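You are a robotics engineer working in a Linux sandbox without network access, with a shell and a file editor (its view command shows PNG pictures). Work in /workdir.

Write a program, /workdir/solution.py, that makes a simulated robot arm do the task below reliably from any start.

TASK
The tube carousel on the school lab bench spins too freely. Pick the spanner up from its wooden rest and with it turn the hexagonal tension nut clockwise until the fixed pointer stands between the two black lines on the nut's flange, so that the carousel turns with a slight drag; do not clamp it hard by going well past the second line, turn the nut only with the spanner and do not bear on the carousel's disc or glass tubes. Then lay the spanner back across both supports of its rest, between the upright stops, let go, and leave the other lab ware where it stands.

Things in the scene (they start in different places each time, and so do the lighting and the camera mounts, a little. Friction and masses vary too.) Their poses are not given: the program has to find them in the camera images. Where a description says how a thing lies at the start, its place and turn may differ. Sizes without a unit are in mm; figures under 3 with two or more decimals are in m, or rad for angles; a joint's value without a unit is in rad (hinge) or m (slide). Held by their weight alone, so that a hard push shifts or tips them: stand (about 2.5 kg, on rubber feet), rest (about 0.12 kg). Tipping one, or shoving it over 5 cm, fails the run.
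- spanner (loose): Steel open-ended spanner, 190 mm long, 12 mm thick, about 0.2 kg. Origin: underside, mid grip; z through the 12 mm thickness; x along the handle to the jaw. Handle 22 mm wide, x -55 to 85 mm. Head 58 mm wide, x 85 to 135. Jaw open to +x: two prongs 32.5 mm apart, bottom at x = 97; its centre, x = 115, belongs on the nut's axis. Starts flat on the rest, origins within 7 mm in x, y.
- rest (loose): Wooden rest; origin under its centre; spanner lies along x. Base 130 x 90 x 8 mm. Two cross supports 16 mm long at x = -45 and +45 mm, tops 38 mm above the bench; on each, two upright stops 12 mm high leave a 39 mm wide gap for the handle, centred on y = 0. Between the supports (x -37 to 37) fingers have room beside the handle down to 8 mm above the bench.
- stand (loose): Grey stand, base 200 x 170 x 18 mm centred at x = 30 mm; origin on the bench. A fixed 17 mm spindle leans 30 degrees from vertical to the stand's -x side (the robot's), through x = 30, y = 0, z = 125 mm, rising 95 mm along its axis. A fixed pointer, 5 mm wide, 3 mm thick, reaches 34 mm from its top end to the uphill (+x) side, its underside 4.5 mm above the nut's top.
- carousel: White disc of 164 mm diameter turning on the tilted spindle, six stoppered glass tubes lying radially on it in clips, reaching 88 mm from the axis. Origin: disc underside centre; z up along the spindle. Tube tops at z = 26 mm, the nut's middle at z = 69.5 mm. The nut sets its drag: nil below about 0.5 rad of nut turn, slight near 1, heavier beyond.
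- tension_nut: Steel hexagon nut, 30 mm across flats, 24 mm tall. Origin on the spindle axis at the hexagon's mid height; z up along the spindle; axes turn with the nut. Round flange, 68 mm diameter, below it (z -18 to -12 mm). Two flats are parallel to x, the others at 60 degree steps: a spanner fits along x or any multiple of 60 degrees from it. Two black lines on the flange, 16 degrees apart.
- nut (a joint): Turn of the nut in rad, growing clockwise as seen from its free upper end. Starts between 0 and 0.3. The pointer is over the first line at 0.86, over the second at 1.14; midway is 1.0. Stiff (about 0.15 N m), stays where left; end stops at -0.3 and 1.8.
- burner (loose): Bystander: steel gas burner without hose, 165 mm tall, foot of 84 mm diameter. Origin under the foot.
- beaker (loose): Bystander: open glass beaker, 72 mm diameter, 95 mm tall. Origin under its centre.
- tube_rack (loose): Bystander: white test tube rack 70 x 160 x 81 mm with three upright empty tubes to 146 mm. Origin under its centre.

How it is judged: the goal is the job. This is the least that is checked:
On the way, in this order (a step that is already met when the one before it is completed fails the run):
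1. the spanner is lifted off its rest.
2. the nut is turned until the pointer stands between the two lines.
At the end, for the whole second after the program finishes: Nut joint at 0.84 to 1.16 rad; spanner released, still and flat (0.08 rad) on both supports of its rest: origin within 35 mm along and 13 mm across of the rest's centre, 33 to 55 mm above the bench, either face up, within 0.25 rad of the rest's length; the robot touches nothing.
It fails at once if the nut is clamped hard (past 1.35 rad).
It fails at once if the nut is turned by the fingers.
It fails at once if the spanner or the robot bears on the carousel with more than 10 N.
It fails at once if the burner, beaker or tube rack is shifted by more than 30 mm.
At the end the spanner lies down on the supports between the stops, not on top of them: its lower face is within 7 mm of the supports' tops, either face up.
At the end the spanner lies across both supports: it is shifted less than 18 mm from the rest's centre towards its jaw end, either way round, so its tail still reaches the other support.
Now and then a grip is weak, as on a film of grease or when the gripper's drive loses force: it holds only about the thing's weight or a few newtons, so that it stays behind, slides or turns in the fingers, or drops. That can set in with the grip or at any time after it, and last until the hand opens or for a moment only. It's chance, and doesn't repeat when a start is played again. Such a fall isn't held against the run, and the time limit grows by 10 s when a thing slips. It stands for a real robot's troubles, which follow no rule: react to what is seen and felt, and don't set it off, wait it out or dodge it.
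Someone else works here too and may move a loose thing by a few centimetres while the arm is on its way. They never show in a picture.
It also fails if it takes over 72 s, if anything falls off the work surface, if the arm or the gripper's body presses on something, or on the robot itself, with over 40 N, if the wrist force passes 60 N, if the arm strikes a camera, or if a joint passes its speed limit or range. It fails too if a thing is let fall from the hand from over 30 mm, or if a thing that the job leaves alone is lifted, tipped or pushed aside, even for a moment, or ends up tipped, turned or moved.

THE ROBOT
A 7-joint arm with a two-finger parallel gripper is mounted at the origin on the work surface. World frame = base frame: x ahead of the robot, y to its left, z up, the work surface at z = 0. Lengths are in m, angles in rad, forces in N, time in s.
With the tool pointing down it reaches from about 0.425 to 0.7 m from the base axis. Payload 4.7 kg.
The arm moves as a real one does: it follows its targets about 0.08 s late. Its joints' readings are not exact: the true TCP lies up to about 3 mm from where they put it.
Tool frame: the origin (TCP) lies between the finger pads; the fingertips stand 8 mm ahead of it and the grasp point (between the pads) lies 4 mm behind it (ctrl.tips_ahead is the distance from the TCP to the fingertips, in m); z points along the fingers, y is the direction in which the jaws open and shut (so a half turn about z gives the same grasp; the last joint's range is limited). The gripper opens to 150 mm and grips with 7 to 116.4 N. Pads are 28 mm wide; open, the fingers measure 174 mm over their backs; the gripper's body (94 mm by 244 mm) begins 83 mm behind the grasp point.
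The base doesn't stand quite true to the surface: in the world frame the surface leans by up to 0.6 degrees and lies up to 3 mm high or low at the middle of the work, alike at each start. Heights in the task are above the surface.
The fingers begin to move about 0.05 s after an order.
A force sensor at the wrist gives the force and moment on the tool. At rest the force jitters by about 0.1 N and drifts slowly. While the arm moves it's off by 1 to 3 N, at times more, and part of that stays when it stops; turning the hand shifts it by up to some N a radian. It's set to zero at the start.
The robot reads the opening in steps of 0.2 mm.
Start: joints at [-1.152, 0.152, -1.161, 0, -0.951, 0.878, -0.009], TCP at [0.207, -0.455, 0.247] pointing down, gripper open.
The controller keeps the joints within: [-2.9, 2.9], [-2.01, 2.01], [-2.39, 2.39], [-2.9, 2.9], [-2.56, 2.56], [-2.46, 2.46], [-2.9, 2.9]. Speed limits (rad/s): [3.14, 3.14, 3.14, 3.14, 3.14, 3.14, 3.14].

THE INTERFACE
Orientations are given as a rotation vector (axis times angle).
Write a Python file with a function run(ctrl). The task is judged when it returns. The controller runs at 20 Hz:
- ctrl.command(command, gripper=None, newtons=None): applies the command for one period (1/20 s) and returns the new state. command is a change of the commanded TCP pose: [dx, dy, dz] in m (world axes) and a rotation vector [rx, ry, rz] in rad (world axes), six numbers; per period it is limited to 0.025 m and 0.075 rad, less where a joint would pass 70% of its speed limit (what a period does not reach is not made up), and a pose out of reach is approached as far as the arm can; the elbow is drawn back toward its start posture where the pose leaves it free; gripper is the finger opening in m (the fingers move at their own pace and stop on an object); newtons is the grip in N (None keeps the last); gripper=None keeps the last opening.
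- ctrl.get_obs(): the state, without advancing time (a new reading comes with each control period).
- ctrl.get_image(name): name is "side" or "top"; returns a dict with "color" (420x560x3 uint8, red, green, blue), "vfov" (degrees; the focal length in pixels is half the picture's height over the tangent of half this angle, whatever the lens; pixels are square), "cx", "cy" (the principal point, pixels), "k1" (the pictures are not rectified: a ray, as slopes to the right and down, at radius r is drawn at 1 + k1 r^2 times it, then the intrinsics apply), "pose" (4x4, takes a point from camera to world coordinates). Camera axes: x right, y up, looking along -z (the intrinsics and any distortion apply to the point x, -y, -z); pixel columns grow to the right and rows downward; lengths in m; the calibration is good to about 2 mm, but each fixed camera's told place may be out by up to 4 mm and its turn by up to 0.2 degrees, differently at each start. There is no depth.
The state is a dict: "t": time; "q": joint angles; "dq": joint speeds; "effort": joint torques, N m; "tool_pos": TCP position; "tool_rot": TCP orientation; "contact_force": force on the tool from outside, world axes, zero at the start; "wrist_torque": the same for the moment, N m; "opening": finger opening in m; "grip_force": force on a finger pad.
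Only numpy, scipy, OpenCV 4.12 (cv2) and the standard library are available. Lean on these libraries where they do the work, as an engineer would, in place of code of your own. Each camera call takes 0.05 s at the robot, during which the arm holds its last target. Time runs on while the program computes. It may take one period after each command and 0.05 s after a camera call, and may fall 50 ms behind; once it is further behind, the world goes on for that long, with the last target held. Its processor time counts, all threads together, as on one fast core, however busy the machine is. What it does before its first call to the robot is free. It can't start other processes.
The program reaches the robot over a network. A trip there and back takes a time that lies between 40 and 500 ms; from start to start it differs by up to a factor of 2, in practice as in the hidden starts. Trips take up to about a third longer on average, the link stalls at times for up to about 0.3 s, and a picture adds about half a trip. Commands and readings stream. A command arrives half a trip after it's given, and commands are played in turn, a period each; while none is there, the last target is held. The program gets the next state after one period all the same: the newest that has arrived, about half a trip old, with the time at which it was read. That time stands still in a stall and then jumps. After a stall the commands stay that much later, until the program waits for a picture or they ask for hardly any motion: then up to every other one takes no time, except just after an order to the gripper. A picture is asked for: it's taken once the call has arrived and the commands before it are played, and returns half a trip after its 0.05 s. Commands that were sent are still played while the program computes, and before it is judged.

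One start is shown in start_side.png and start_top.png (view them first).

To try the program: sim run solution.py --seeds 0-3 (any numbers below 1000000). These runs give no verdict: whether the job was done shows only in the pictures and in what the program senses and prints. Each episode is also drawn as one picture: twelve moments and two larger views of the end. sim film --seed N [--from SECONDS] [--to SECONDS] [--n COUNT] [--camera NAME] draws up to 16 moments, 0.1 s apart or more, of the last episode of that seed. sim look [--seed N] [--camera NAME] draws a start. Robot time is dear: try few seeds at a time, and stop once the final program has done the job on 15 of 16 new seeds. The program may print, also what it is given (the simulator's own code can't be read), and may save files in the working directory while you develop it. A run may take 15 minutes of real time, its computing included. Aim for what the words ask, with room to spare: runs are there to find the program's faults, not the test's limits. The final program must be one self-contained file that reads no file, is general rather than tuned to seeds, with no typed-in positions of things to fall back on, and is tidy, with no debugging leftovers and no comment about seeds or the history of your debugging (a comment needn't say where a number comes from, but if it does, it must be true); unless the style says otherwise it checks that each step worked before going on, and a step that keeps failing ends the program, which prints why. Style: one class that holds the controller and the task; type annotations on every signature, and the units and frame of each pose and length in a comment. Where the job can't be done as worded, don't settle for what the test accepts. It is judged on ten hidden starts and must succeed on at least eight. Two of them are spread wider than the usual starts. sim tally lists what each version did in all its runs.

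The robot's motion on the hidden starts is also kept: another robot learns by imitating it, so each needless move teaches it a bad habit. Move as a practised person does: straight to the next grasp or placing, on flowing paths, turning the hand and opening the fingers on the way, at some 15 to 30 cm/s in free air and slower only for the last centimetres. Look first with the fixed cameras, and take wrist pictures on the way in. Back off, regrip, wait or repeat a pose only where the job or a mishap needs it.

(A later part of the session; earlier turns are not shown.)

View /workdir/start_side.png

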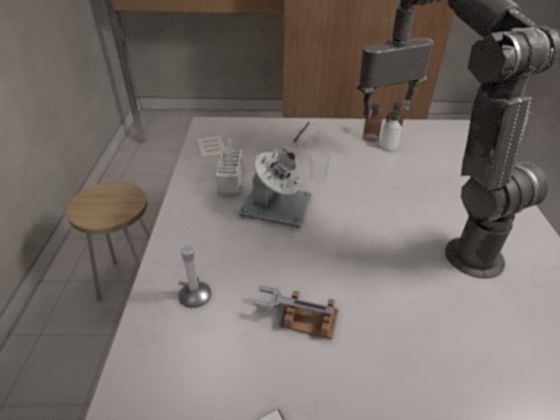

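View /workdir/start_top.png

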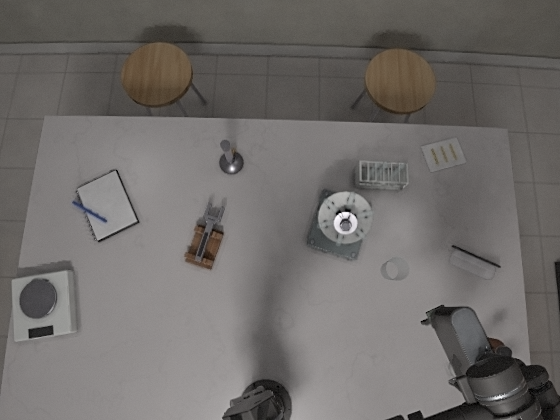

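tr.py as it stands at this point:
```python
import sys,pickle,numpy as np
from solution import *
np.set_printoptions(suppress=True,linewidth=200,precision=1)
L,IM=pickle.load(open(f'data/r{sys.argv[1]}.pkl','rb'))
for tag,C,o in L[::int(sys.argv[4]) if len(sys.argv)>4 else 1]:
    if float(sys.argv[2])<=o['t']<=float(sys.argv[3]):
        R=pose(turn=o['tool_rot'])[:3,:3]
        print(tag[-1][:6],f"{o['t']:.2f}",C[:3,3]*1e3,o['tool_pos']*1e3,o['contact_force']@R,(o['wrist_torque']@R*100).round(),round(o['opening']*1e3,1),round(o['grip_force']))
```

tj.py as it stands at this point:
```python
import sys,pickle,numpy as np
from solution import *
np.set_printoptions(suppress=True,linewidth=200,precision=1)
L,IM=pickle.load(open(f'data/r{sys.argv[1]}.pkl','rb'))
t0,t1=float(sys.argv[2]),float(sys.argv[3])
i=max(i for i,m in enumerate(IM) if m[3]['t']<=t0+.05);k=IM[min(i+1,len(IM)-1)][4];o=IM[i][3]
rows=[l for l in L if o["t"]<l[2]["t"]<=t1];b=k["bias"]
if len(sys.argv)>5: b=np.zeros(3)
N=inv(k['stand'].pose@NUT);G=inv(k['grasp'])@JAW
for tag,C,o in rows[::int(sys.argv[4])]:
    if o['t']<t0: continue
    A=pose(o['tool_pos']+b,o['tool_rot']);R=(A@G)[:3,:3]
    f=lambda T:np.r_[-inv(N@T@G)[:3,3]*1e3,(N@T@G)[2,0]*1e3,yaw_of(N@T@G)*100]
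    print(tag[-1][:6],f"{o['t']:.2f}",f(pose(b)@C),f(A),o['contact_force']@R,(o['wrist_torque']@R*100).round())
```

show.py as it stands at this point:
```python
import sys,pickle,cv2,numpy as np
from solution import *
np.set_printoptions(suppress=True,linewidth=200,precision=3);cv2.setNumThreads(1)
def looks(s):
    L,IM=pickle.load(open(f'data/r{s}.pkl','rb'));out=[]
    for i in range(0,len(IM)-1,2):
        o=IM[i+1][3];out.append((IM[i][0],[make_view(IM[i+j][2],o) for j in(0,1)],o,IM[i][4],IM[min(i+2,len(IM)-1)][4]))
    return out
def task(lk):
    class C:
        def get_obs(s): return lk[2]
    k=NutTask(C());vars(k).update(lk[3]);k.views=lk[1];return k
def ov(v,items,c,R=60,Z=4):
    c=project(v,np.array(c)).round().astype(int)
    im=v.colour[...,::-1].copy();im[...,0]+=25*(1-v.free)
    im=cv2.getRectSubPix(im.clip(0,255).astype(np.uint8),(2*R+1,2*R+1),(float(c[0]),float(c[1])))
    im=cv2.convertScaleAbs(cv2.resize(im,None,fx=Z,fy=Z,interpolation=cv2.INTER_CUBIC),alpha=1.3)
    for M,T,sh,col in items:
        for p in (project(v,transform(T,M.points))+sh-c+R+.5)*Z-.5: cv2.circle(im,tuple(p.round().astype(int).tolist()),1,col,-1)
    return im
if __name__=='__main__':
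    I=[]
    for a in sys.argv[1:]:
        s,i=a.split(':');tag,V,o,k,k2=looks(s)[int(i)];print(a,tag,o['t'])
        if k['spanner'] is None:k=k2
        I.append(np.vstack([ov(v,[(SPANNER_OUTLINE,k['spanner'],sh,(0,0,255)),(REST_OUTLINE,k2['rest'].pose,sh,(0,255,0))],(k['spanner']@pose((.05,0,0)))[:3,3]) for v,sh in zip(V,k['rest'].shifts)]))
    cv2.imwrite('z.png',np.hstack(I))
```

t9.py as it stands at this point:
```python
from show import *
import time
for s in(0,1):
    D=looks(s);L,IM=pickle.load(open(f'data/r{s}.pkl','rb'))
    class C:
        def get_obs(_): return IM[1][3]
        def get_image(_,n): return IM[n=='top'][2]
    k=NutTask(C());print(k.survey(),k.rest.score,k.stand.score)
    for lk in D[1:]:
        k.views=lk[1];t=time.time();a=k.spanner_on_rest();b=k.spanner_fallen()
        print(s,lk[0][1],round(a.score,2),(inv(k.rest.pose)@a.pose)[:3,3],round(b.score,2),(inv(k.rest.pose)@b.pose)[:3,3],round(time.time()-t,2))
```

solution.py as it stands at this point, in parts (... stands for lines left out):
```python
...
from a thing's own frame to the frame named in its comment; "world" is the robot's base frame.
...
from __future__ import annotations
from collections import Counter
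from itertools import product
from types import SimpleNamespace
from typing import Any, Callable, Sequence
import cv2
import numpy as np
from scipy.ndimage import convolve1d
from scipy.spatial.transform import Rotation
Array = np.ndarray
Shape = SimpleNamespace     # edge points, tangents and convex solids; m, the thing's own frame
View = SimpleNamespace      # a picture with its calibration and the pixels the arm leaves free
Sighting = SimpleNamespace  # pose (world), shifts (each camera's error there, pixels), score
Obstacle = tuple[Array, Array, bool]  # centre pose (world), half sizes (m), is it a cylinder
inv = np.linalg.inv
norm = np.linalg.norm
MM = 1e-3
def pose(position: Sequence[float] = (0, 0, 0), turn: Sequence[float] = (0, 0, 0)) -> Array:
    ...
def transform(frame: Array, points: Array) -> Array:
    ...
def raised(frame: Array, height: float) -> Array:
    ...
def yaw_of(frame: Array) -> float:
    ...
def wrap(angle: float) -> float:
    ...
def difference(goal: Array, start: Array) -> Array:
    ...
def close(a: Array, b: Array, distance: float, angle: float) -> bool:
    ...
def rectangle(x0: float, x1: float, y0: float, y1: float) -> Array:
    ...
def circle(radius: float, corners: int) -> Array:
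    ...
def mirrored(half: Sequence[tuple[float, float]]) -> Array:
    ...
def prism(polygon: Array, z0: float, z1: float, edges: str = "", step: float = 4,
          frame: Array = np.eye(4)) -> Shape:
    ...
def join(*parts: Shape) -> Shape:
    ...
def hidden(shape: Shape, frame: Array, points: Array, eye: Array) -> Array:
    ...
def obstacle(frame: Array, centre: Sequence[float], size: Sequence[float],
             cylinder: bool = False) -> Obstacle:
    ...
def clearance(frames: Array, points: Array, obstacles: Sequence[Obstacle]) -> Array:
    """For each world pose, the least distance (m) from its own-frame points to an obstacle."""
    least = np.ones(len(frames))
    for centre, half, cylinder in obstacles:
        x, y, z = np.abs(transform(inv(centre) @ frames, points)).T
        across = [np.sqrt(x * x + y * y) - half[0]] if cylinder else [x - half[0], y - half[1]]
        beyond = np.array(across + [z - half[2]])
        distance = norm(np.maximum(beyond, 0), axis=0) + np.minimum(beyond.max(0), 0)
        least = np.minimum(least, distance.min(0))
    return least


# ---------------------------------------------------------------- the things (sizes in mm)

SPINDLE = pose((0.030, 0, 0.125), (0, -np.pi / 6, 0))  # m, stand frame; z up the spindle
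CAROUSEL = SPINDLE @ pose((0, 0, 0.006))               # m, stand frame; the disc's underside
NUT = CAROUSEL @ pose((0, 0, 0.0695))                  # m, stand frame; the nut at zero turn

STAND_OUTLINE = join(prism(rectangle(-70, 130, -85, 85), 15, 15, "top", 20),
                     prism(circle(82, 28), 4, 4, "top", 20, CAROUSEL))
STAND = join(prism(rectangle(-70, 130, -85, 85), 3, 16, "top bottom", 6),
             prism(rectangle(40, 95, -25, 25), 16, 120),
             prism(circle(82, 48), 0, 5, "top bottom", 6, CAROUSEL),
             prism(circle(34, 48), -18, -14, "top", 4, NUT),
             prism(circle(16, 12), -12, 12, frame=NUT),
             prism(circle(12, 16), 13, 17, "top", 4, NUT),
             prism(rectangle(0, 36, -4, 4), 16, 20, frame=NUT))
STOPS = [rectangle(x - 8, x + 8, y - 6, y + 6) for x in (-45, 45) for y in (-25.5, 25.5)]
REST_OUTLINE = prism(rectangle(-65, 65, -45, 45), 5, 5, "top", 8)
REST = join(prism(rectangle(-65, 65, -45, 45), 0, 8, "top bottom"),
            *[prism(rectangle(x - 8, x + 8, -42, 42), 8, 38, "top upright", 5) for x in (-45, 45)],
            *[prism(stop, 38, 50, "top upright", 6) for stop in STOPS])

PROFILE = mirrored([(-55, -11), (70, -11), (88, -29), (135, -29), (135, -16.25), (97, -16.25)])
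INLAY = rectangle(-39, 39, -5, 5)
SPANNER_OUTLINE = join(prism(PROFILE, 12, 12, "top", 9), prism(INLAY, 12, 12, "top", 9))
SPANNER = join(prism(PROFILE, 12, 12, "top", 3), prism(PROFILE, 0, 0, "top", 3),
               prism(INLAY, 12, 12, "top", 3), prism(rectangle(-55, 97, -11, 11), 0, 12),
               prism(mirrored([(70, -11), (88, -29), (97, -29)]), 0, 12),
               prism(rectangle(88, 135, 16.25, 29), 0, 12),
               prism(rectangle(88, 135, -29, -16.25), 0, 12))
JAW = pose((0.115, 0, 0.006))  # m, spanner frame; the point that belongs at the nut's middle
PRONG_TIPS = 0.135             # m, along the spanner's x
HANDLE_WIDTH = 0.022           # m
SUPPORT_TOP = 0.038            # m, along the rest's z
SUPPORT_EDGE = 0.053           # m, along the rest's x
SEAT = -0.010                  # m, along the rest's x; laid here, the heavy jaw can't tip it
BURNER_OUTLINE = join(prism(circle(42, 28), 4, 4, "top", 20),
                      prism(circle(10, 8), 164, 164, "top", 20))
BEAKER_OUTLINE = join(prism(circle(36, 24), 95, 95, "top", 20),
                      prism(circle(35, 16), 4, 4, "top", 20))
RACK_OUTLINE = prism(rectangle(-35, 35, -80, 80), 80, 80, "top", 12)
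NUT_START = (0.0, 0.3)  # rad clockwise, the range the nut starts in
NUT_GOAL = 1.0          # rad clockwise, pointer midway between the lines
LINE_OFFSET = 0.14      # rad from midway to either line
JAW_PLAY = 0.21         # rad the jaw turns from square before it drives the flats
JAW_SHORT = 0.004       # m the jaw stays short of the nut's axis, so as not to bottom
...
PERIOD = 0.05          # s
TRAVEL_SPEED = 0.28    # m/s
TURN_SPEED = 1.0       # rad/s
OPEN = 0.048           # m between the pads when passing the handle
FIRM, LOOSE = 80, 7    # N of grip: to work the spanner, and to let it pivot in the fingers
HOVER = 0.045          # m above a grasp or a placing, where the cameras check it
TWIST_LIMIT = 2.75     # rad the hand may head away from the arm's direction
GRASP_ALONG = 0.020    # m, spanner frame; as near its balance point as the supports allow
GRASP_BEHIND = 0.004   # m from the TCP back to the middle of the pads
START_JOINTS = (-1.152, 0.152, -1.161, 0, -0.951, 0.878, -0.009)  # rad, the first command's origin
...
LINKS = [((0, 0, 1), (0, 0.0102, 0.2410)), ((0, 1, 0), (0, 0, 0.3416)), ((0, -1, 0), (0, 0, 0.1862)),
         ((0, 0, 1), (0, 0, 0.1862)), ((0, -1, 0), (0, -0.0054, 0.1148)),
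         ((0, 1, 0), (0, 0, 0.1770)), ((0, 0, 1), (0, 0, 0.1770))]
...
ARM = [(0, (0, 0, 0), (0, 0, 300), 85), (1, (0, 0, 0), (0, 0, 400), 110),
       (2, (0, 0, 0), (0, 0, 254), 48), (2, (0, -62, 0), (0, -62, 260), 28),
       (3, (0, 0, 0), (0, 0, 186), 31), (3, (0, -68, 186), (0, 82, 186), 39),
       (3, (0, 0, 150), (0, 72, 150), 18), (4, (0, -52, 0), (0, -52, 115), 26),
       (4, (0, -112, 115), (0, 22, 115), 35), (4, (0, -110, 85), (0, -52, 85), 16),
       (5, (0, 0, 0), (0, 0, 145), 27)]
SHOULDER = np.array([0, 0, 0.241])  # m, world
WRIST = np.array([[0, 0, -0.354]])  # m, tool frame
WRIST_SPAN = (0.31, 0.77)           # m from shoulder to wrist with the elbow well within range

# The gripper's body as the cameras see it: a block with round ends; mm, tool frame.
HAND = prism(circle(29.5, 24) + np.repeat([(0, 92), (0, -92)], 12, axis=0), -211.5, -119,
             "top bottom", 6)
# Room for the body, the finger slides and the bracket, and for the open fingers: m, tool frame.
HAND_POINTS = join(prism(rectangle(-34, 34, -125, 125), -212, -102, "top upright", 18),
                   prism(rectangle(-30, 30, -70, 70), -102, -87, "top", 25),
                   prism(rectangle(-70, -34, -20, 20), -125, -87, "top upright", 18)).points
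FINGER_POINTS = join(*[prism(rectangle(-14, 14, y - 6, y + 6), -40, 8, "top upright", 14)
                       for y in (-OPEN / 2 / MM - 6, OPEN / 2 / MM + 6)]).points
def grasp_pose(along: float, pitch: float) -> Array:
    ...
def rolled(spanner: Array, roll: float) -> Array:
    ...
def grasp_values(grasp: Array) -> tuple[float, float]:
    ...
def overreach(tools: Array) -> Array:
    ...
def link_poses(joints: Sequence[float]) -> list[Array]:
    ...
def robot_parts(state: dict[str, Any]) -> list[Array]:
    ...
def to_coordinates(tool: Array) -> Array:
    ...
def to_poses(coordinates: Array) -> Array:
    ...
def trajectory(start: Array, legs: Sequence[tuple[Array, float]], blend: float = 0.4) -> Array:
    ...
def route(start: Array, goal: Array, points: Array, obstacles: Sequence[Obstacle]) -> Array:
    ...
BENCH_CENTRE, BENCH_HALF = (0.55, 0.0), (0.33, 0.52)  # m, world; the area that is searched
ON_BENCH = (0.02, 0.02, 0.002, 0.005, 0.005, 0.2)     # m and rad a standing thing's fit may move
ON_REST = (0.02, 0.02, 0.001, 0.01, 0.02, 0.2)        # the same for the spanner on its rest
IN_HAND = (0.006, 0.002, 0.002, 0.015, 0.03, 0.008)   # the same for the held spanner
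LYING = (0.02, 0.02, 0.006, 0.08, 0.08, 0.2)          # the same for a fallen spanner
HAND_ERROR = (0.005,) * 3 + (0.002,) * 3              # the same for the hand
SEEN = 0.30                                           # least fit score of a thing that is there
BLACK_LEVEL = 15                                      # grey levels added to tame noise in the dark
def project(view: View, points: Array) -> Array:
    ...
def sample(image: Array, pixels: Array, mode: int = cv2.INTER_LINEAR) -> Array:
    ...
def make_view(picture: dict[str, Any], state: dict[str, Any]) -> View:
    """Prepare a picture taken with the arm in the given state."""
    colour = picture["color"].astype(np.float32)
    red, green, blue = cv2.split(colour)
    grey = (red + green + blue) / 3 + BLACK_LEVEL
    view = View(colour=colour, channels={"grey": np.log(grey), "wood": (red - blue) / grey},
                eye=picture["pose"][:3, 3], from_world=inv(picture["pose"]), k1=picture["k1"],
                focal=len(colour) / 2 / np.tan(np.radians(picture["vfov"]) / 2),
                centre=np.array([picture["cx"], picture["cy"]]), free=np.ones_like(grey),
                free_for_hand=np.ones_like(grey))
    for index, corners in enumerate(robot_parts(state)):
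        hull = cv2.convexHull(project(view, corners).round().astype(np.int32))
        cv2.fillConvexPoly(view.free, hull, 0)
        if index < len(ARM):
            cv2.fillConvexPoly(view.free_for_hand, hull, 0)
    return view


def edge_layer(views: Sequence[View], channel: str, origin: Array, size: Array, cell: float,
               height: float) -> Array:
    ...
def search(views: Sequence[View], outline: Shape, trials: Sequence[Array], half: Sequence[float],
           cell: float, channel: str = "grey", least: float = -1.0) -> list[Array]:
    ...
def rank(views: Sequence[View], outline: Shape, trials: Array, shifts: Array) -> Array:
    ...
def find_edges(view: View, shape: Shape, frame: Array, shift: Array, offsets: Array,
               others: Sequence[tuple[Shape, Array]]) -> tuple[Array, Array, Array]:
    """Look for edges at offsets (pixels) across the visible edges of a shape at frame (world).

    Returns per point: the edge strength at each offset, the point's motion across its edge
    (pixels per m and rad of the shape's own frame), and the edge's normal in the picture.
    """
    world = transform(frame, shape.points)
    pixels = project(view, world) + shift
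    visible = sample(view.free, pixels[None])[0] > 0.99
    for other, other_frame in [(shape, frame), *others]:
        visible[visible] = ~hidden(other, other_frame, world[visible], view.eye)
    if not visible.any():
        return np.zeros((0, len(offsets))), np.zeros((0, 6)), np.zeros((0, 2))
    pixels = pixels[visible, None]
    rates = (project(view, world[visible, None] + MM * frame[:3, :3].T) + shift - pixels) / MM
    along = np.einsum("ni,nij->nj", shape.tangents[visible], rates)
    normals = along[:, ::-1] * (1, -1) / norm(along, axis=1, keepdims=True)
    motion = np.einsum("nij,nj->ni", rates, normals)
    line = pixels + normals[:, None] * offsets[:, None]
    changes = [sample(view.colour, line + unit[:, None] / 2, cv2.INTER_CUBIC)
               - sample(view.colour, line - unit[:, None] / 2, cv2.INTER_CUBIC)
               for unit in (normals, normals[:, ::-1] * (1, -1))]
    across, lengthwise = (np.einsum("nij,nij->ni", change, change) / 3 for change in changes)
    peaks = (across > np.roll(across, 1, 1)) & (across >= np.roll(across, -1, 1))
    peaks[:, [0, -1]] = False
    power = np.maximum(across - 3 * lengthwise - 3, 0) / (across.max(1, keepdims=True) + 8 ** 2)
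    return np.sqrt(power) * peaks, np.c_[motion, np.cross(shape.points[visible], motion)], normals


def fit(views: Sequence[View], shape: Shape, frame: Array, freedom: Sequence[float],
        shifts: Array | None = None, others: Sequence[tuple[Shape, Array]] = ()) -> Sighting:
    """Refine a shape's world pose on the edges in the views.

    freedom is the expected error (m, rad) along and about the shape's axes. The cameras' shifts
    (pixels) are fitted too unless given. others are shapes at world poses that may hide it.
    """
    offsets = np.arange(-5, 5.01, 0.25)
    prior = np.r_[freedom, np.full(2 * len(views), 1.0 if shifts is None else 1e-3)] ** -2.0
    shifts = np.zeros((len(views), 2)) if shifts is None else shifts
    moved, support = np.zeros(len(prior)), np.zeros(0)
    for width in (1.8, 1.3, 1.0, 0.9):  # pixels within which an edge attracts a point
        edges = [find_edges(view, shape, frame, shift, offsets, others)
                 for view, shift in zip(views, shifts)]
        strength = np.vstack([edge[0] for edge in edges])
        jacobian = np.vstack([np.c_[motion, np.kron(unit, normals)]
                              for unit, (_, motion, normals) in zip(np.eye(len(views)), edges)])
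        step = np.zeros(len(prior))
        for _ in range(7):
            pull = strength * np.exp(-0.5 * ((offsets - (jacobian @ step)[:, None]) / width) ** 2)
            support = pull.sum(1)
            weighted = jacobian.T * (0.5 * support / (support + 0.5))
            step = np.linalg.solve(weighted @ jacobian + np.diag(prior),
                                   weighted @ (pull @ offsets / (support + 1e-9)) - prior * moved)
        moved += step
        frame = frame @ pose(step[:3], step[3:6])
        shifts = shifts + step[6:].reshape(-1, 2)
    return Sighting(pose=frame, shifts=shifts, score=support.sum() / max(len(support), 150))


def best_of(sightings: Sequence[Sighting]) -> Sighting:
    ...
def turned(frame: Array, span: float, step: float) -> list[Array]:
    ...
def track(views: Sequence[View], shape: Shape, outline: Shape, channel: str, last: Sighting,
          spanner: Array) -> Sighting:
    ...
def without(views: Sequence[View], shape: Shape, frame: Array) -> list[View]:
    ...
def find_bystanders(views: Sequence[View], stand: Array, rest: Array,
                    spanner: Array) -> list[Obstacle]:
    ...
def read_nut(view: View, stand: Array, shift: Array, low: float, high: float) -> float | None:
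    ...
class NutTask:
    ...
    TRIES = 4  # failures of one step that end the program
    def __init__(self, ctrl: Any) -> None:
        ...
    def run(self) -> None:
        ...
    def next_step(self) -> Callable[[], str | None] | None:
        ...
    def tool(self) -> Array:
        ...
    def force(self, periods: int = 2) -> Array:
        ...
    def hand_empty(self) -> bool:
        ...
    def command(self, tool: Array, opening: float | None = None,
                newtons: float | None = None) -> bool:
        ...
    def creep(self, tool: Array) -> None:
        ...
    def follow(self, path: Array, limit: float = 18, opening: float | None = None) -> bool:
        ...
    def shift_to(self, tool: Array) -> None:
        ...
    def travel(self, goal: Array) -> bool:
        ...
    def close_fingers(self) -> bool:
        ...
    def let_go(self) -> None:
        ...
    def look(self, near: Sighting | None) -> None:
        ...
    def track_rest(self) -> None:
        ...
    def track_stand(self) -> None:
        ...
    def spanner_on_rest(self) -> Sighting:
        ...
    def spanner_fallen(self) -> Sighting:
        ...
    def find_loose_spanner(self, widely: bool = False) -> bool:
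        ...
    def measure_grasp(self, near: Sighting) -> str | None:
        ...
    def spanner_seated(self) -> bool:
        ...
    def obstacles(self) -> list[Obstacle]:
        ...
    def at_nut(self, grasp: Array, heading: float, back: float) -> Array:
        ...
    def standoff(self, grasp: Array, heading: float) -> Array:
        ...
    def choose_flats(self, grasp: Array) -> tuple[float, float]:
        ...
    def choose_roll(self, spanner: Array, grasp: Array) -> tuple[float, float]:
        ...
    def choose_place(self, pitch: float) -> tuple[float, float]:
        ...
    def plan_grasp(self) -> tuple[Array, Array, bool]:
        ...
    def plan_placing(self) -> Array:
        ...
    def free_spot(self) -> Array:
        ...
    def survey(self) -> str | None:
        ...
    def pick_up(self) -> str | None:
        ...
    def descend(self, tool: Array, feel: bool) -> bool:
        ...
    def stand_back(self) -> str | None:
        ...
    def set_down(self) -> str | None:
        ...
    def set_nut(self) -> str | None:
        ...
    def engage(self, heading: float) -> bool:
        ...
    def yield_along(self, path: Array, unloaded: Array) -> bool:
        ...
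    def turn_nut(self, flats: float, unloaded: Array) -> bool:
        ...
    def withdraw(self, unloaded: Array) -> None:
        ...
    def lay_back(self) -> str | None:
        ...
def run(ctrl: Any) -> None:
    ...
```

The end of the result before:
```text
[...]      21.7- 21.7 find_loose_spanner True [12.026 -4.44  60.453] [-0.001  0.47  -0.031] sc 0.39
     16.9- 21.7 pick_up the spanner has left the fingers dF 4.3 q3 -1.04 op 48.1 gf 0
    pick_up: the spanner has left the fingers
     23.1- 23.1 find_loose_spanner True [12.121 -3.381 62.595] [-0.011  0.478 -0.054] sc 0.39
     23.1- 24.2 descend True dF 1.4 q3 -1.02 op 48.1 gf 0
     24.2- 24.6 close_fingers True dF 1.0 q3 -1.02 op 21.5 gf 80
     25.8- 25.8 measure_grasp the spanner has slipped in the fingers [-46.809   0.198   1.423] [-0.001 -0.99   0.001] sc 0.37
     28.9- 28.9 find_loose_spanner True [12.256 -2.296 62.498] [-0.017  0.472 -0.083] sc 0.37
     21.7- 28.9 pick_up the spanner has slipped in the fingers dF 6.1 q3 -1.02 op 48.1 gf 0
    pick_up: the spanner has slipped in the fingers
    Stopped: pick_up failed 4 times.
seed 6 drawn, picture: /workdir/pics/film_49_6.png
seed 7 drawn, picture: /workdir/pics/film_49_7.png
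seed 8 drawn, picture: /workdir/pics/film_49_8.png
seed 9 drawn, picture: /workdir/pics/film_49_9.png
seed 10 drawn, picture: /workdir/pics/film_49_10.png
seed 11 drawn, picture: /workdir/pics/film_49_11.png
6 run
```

```bash
cd /workdir; sim film --seed 11 --from 5.5 --to 11 --n 12; python3 tr.py 11 5.9 7.3 2; python3 tr.py 11 18.4 19.8 2; python3 tj.py 8 11.8 15.6 3; python3 tr.py 3 13 30 12|cut -d']' -f1,5;  python3 show.py 11:2 9:5 9:6 9:8
```

View /workdir/z.png

```text
picture: /workdir/pics/part_0_11.png
close_ 5.97 [459.5 228.1  61.1] [459.1 228.7  61.8] [ 0.4 -0.5 -2.7] [  1. -81.   1.] 48.1 0
close_ 6.07 [459.5 228.1  61.1] [459.1 228.8  61.7] [ 0.7 -0.4 -3.3] [  1. -81.   2.] 47.1 0
close_ 6.15 [459.5 228.1  61.1] [459.1 228.8  61.6] [ 0.7 -0.3 -3.2] [  2. -79.   1.] 34.4 0
close_ 6.25 [459.5 228.1  61.1] [459.2 228.6  61.5] [ 0.1 -0.2 -2.4] [ -6. -90.   0.] 21.5 80
pick_u 6.37 [459.5 228.1  61.2] [459.2 228.5  61.5] [ 0.6 -0.2 -3. ] [ -5. -88.  -0.] 21.5 80
pick_u 6.46 [459.5 228.1  63.5] [459.2 228.5  61.5] [ 0.4 -0.3 -2.9] [ -3. -90.   1.] 21.5 80
pick_u 6.54 [459.5 228.1  71. ] [459.2 228.5  61.5] [ 0.4 -0.2 -2.9] [ -4. -89.  -0.] 21.5 80
pick_u 6.65 [459.5 228.1  83.6] [459.2 228.6  61.5] [-0.   0.5 -2.2] [-15. -99.  -4.] 21.5 80
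pick_u 6.76 [459.5 228.1  96.1] [457.5 227.8  67.8] [-1.9  0.9  1.4] [  -0. -107.    1.] 21.5 80
pick_u 6.87 [459.5 228.1 103.6] [456.3 226.7  86.2] [ 0.7 -0.5 -1.7] [  9. -76.   2.] 21.5 80
pick_u 6.97 [459.5 228.1 105.9] [458.7 228.   98.8] [-1.4 -0.6 -3.6] [ -1. -88.   2.] 21.5 80
close_ 18.43 [455.6 228.   59.4] [455.2 228.   60. ] [ 0.5 -0.5 -2.6] [ -3. -79.   1.] 48.1 0
close_ 18.53 [455.6 228.   59.4] [455.3 228.   59.8] [ 0.6 -0.4 -2.9] [ -2. -78.   2.] 47.1 0
close_ 18.54 [455.6 228.   59.4] [455.4 228.   59.8] [ 0.8 -0.5 -3.3] [ -1. -79.   1.] 46.4 0
close_ 18.73 [455.6 228.   59.4] [455.6 228.   59.7] [ 0.4 -0.5 -3. ] [ -4. -86.   1.] 21.5 80
pick_u 18.81 [455.6 228.   59.5] [455.6 228.1  59.7] [ 0.3 -0.4 -2.8] [  1. -89.   4.] 21.5 80
pick_u 18.93 [455.6 228.   61.8] [455.6 228.   59.7] [ 0.1 -0.4 -2.9] [ -0. -88.   3.] 21.9 13
pick_u 19.02 [455.6 228.   69.3] [455.6 228.1  59.7] [ 0.3 -0.  -2.5] [ -5. -90.   1.] 21.9 10
pick_u 19.12 [455.6 228.   81.9] [455.6 228.1  59.7] [ 0.3 -0.4 -2.7] [ -6. -90.   1.] 21.9 10
pick_u 19.22 [455.6 228.   94.5] [455.5 228.1  59.8] [-0.6  0.4 -1.6] [ -15. -100.   -2.] 21.9 10
pick_u 19.32 [455.6 228.  102. ] [453.8 227.1  67.7] [-0.9  0.7 -0.4] [-12. -97.  -5.] 21.9 10
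pick_u 19.43 [455.6 228.  104.3] [452.8 226.1  86.1] [ 1.6 -0.5 -2.1] [  1. -66.   1.] 14.4 0
pick_u 19.52 [455.6 228.  104.4] [454.7 227.   97.5] [ 1.4 -0.8 -4.1] [ -3. -76.   1.] 2.1 0
pick_u 19.62 [455.6 228.  104.4] [454.8 227.9 103.1] [ 0.9 -0.5 -3.5] [ -5. -73.   2.] 0.4 0
engage 11.88 [-36.7  -0.    5.1   0.   89.7] [-51.    1.8   6.2  -1.6  89.2] [ 1.7 -1.4  1.1] [82. 41. -8.]
engage 12.02 [-34.1  -0.    4.6   0.   89.7] [-44.7   4.5   3.7  -1.2  89.4] [ 1.3 -1.5 -0.3] [81. 45. -8.]
engage 12.18 [-32.4   0.    4.3   0.   89.7] [-38.4   2.6   4.   -0.1  89.6] [ 1.9 -1.   0.9] [76. 42. -8.]
engage 12.32 [-30.8  -0.3   4.    0.   89.7] [-35.    1.1   4.4   0.4  89.7] [ 1.8 -0.9  0.7] [ 81.  44. -11.]
engage 12.46 [-29.2  -0.5   3.7   0.   89.7] [-33.1   0.2   4.5   0.5  89.7] [ 1.4 -1.6  0.6] [81. 44. -8.]
engage 12.62 [-27.5  -0.5   3.5   0.   89.7] [-31.3  -0.5   4.4   0.6  89.7] [ 1.1 -1.1  0.3] [82. 46. -9.]
engage 12.76 [-25.8  -0.4   3.2   0.   89.7] [-29.7  -1.2   4.2   0.8  89.8] [ 1.5 -1.4  0.3] [82. 45. -8.]
engage 12.93 [-23.2  -0.2   3.    0.   89.7] [-27.9  -1.5   4.    0.9  89.8] [ 1.4 -1.4 -0.1] [80. 44. -8.]
engage 13.07 [-19.6   0.1   3.    0.   89.7] [-26.7  -0.9   3.6   0.1  89.7] [ 0.3 -1.5  0.2] [ 78.  68. -12.]
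engage 13.22 [-15.9   0.2   3.    0.   89.7] [-24.7  -1.2   3.6   0.   89.4] [ 1.2 -0.9 -0.1] [ 76.  43. -11.]
engage 13.37 [-12.1   0.4   3.    0.   89.7] [-21.   -1.2   3.5   0.4  88.9] [ 0.9 -1.3  0.7] [ 74.  49. -12.]
engage 13.53 [-8.4  0.5  3.   0.  89.7] [-16.8  -1.    3.6   0.5  89.1] [ 0.1 -3.3  0.1] [ 58.  59. -15.]
engage 13.68 [-5.3  0.3  3.   0.  89.7] [-13.7  -0.7   3.5  -0.6  89.4] [-1.6 -2.7  0.4] [ 37. 109. -21.]
engage 13.82 [-6.5  0.2  3.   0.  89.7] [-9.6 -0.6  3.6  0.  89.5] [-0.9 -3.7  0.3] [ 25. 105. -24.]
engage 13.96 [-16.7   0.2   3.    0.   89.7] [-6.3 -0.6  3.6  0.5 89.6] [-1.4 -3.8  0.5] [ 16. 104. -25.]
engage 14.12 [-10.9  -0.3   3.4   0.3  89.6] [-5.2 -0.5  4.1  4.  90.3] [ 1.7 -3.8 -0.6] [ 18.  50. -22.]
turn_n 14.27 [-8.3 -0.6  3.6  0.5 89.6] [-9.2 -1.   4.8  7.7 90.4] [ 2.5 -1.5  0.4] [70. 15. -9.]
turn_n 14.40 [-8.3 -0.6  3.6  0.5 89.6] [-9.7 -1.1  4.2  1.3 89.9] [ 0.6 -1.   1.7] [ 75.  63. -12.]
turn_n 14.57 [-8.3 -0.6  3.6  0.5 89.6] [-9.6 -1.1  4.4 -0.4 89.9] [ 0.4 -0.8  0.6] [79. 64. -9.]
turn_n 14.72 [-8.3 -0.6  3.6  0.5 89.6] [-9.7 -1.1  4.5 -1.2 89.8] [ 0.4 -1.1  0.3] [83. 64. -5.]
turn_n 14.88 [-8.3 -0.6  2.7  0.5 89.6] [-9.6 -1.1  4.2 -1.6 89.8] [ 0.  -1.2  0.8] [76. 59. -7.]
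turn_n 15.01 [-8.3 -0.6  2.1  0.5 89.6] [-9.6 -1.1  3.9 -1.9 89.8] [ 0.1 -1.6  2.2] [72. 56. -9.]
turn_n 15.17 [-8.3 -0.6  1.2  0.5 89.6] [-9.3 -1.1  3.5 -1.5 89.8] [ 0.4 -1.9  1.8] [ 66.  56. -11.]
turn_n 15.31 [-8.3 -0.6  0.3  0.5 89.6] [-9.1 -1.1  3.  -1.2 89.7] [ 0.7 -1.6  2.3] [ 66.  47. -10.]
turn_n 15.47 [-8.3 -0.6 -0.6  0.5 89.6] [-8.9 -1.1  1.5 -0.5 88.9] [ 0.4 -1.4  4.2] [ 65.  48. -10.]
turn_n 13.35 [406.8 -44.8 132.2] 21.7 51
turn_n 13.94 [407.2 -44.9 131.5] 21.7 51
turn_n 14.54 [409.  -45.1 128.3] 21.7 51
turn_n 14.93 [410.5 -45.3 125.7] 21.7 51
turn_n 15.74 [412.  -45.5 123.1] 21.7 51
turn_n 16.35 [413.8 -45.7 120. ] 21.7 51
turn_n 16.93 [411.1 -45.4 124.7] 21.7 51
turn_n 17.54 [406.8 -44.8 132.2] 21.7 51
turn_n 18.15 [406.9 -44.5 132.3] 21.7 51
turn_n 18.73 [408.2 -41.2 132.8] 21.7 51
turn_n 19.33 [408.8 -39.7 133. ] 21.7 51
turn_n 19.94 [406.8 -44.8 132.2] 21.7 51
turn_n 20.55 [406.4 -45.6 132.1] 21.7 51
turn_n 21.14 [405.1 -48.9 131.6] 21.7 51
turn_n 21.73 [405.7 -47.6 131.8] 21.7 51
turn_n 22.35 [406.8 -44.8 132.2] 21.7 51
turn_n 22.94 [408.2 -45.5 133.1] 21.7 51
turn_n 23.55 [411.  -46.9 134.8] 21.7 51
turn_n 24.14 [413.9 -48.3 136.6] 21.7 51
turn_n 24.74 [416.1 -49.4 137.9] 21.7 51
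turn_n 25.35 [408.4 -45.6 133.2] 21.5 80
turn_n 25.93 [409.2 -39.3 133.6] 21.5 80
turn_n 26.54 [428.   -9.2 144.9] 21.5 80
turn_n 27.14 [454.8  13.  160.2] 21.5 80
turn_n 27.75 [474.6  21.8 170.6] 21.5 80
turn_n 28.35 [456.2  14.8 160.3] 21.5 80
withdr 28.95 [446.   25.6 152.8] 21.5 80
withdr 29.53 [424.1  56.  159.6] 21.5 80
11:2 ['', 'pick_up'] 7.4833
9:5 ['', 'lay_back'] 29.625
9:6 ['', 'lay_back', 'let_go'] 32.6
9:8 ['', 'lay_back'] 36.6583
```

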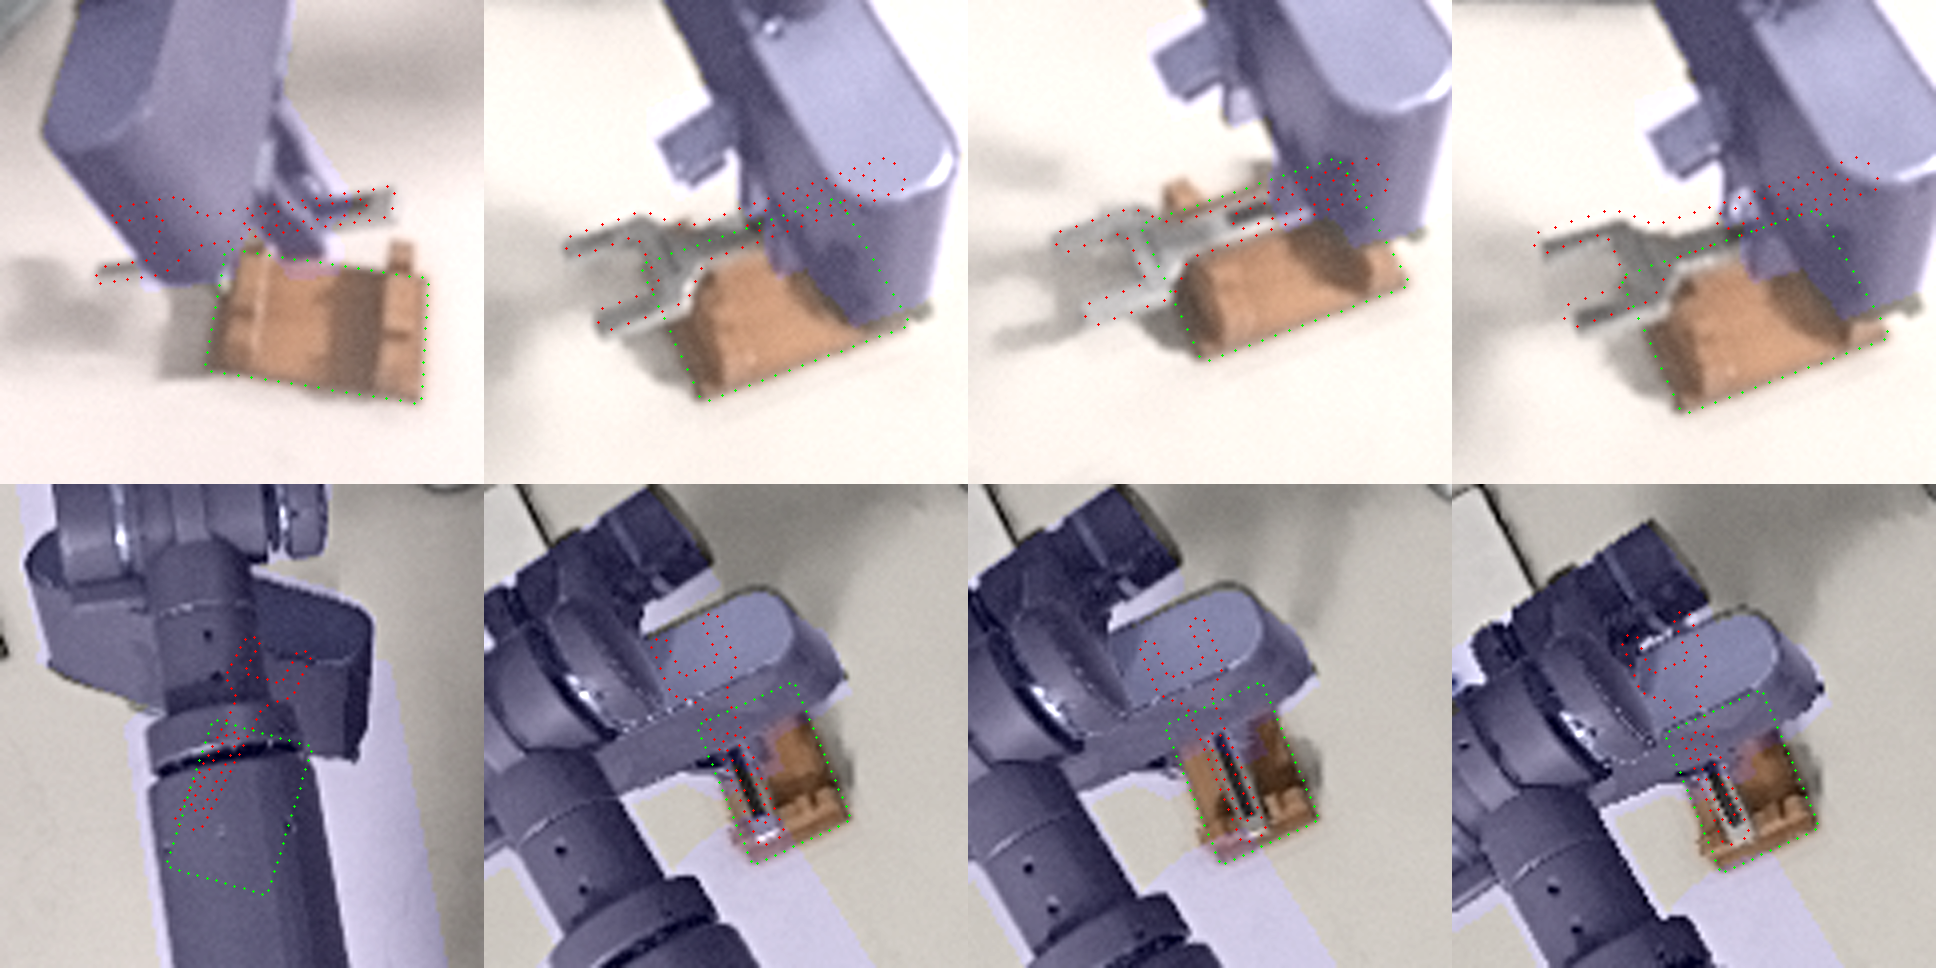

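```bash
cd /workdir; cat > ev.py <<'E'
import sys,pickle,numpy as np,cv2,types
from multiprocessing import Pool
cv2.setNumThreads(1);np.set_printoptions(suppress=True,linewidth=200,precision=2)
src=open('solution.py').read()
gam=lambda g:("View(colour=colour,",f"View(colour=(colour/128)**{g}*(128/{g}),")
wid=lambda w:("(1.8, 1.3, 1.0, 0.9)",w)
hand=lambda a,b,e="top bottom":('-211.5, -119,\n             "top bottom"',f'{a}, {b}, "{e}"')
shrink=("prism(PROFILE, 12, 12, \"top\", 3), prism(PROFILE, 0, 0, \"top\", 3)","prism(PROFILE, 11, 11, \"top\", 3), prism(PROFILE, 1, 1, \"top\", 3)")
pw=("np.sqrt(power) * peaks","power * peaks")
VAR=dict(base=[],g16=[gam(1.6)],g22=[gam(2.2)],h104=[hand(-211.5,-104)],h108=[hand(-211.5,-108)],h112=[hand(-211.5,-112)],htop=[hand(-211.5,-110,'bottom')],shrink=[shrink],g22s=[gam(2.2),shrink],w12=[wid("(1.8,1.4,1.2,1.2)")],g22w=[gam(2.2),wid("(1.8,1.4,1.2,1.2)")],pw=[pw])
exec(open('var.py').read())
def ev(name):
    t=src
    for a,b in VAR[name]: assert a in t,a;t=t.replace(a,b)
    S=types.ModuleType('s');exec(t,S.__dict__);E=[];Y=[];Q=[];B=[];Z=[]
    for s in SEEDS:
        L,IM=pickle.load(open(f'data/r{s}.pkl','rb'));cur=[0]
        class C:
            def get_obs(_): return IM[cur[0]+1][3]
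            def get_image(_,n): return IM[cur[0]+(n=='top')][2]
        k=S.NutTask(C());k.survey();J=[];g0=None;bb=[]
        for i in range(2,len(IM),2):
            g=IM[i][4]['grasp']
            if g is None:
                if g0 is not None: break
                continue
            if g0 is None: g0=S.grasp_pose(S.grasp_values(IM[i+2][4]['grasp'])[0],S.grasp_values(g)[1])
            cur[0]=i;near=k.stand if 'set_nut' in IM[i][0] else k.rest;k.look(near);T=k.tool()
            f=S.fit(k.views,S.SPANNER,T@S.inv(g0),S.IN_HAND,near.shifts,[(S.STAND,k.stand.pose)])
            J.append((S.inv(T@S.inv(g0)@S.JAW)@f.pose@S.JAW)[:3,3]*1e3);Q.append(f.score);bb.append(k.bias*1e3)
        J=np.array(J);E+=list(J-np.median(J,0));Y+=list(J);B.append(bb[-1]-bb[0]);Z.append(J[1])
    return f"{name:8} spread {np.std(E,0)} max {np.abs(E).max(0)} mean {np.mean(Y,0)} sd {np.std(Y,0)} rep {np.sqrt(np.mean(np.square(B),0))} at nut {np.mean(Z,0)} {np.std(Z,0)} sc {np.mean(Q):.2f} {np.min(Q):.2f}"
with Pool(4) as p: print('\n'.join(p.map(ev,list(VAR))))
E
echo "SEEDS=[2,4,5,6,7,8,9,10]" > var.py; OMP_NUM_THREADS=1 python3 ev.py
```

```text
base     spread [1.06 0.97 1.83] max [3.56 2.91 5.  ] mean [-0.74 -0.18  0.19] sd [1.24 1.28 2.01] rep [1.45 1.4  2.67] at nut [-1.56 -0.81  0.91] [1.46 1.33 1.7 ] sc 0.54 0.43
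g16      spread [1.09 1.23 1.6 ] max [4.01 3.12 3.77] mean [-0.66  0.13 -0.55] sd [1.28 1.37 1.9 ] rep [1.29 1.38 1.63] at nut [-1.66 -0.77  0.36] [1.48 1.43 1.77] sc 0.54 0.43
g22      spread [1.14 1.4  1.93] max [4.04 3.32 6.7 ] mean [-0.65 -0.03 -0.65] sd [1.35 1.65 2.02] rep [1.65 2.31 3.8 ] at nut [-1.72 -1.22 -0.16] [1.47 1.67 1.69] sc 0.54 0.42
h104     spread [1.04 0.77 1.73] max [2.74 2.22 5.09] mean [-0.77 -0.32 -0.68] sd [1.29 0.96 2.21] rep [1.43 1.53 1.82] at nut [-0.9  -1.16  0.66] [1.35 1.01 1.88] sc 0.55 0.43
h108     spread [0.96 0.76 1.71] max [2.25 1.93 4.71] mean [-0.88 -0.58 -0.06] sd [1.19 1.02 2.08] rep [1.32 1.5  1.48] at nut [-1.25 -1.41  1.11] [1.32 1.01 1.9 ] sc 0.55 0.43
h112     spread [0.92 0.82 1.74] max [2.5  2.11 4.87] mean [-0.96 -0.52  0.32] sd [1.1  1.08 2.07] rep [1.33 1.21 1.27] at nut [-1.61 -1.44  1.36] [1.18 1.04 2.09] sc 0.55 0.42
htop     spread [1.04 0.82 2.08] max [3.29 2.58 5.54] mean [-0.39 -0.36 -0.45] sd [1.31 1.08 2.38] rep [1.17 1.67 1.57] at nut [-0.65 -1.31  1.39] [1.25 1.11 1.85] sc 0.54 0.41
shrink   spread [1.12 1.08 2.18] max [2.68 2.59 5.43] mean [-0.81 -0.45  2.02] sd [1.43 1.33 2.84] rep [1.45 1.4  2.67] at nut [-1.64 -0.75  2.72] [1.27 1.47 2.45] sc 0.58 0.45
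g22s     spread [1.18 1.51 1.91] max [2.83 3.21 4.57] mean [-0.72 -0.16  0.38] sd [1.46 1.73 2.44] rep [1.65 2.31 3.8 ] at nut [-1.81 -0.96  0.79] [1.22 2.12 2.26] sc 0.55 0.38
w12      spread [1.15 1.17 1.73] max [3.72 3.55 4.98] mean [-1.18 -0.12  0.15] sd [1.31 1.47 2.03] rep [1.38 1.3  2.66] at nut [-2.28 -0.85  0.82] [1.34 1.45 1.74] sc 0.65 0.50
g22w     spread [1.31 1.54 1.9 ] max [4.41 3.53 6.19] mean [-1.25  0.15 -0.81] sd [1.5  1.8  2.13] rep [1.61 2.15 4.2 ] at nut [-2.61 -0.76 -0.52] [1.46 1.94 1.72] sc 0.63 0.48
pw       spread [1.06 1.2  1.66] max [3.9  3.6  4.28] mean [-0.86  0.03 -0.26] sd [1.21 1.35 2.01] rep [1.27 1.3  1.35] at nut [-1.82 -0.85  0.88] [1.34 1.63 1.94] sc 0.44 0.33
```

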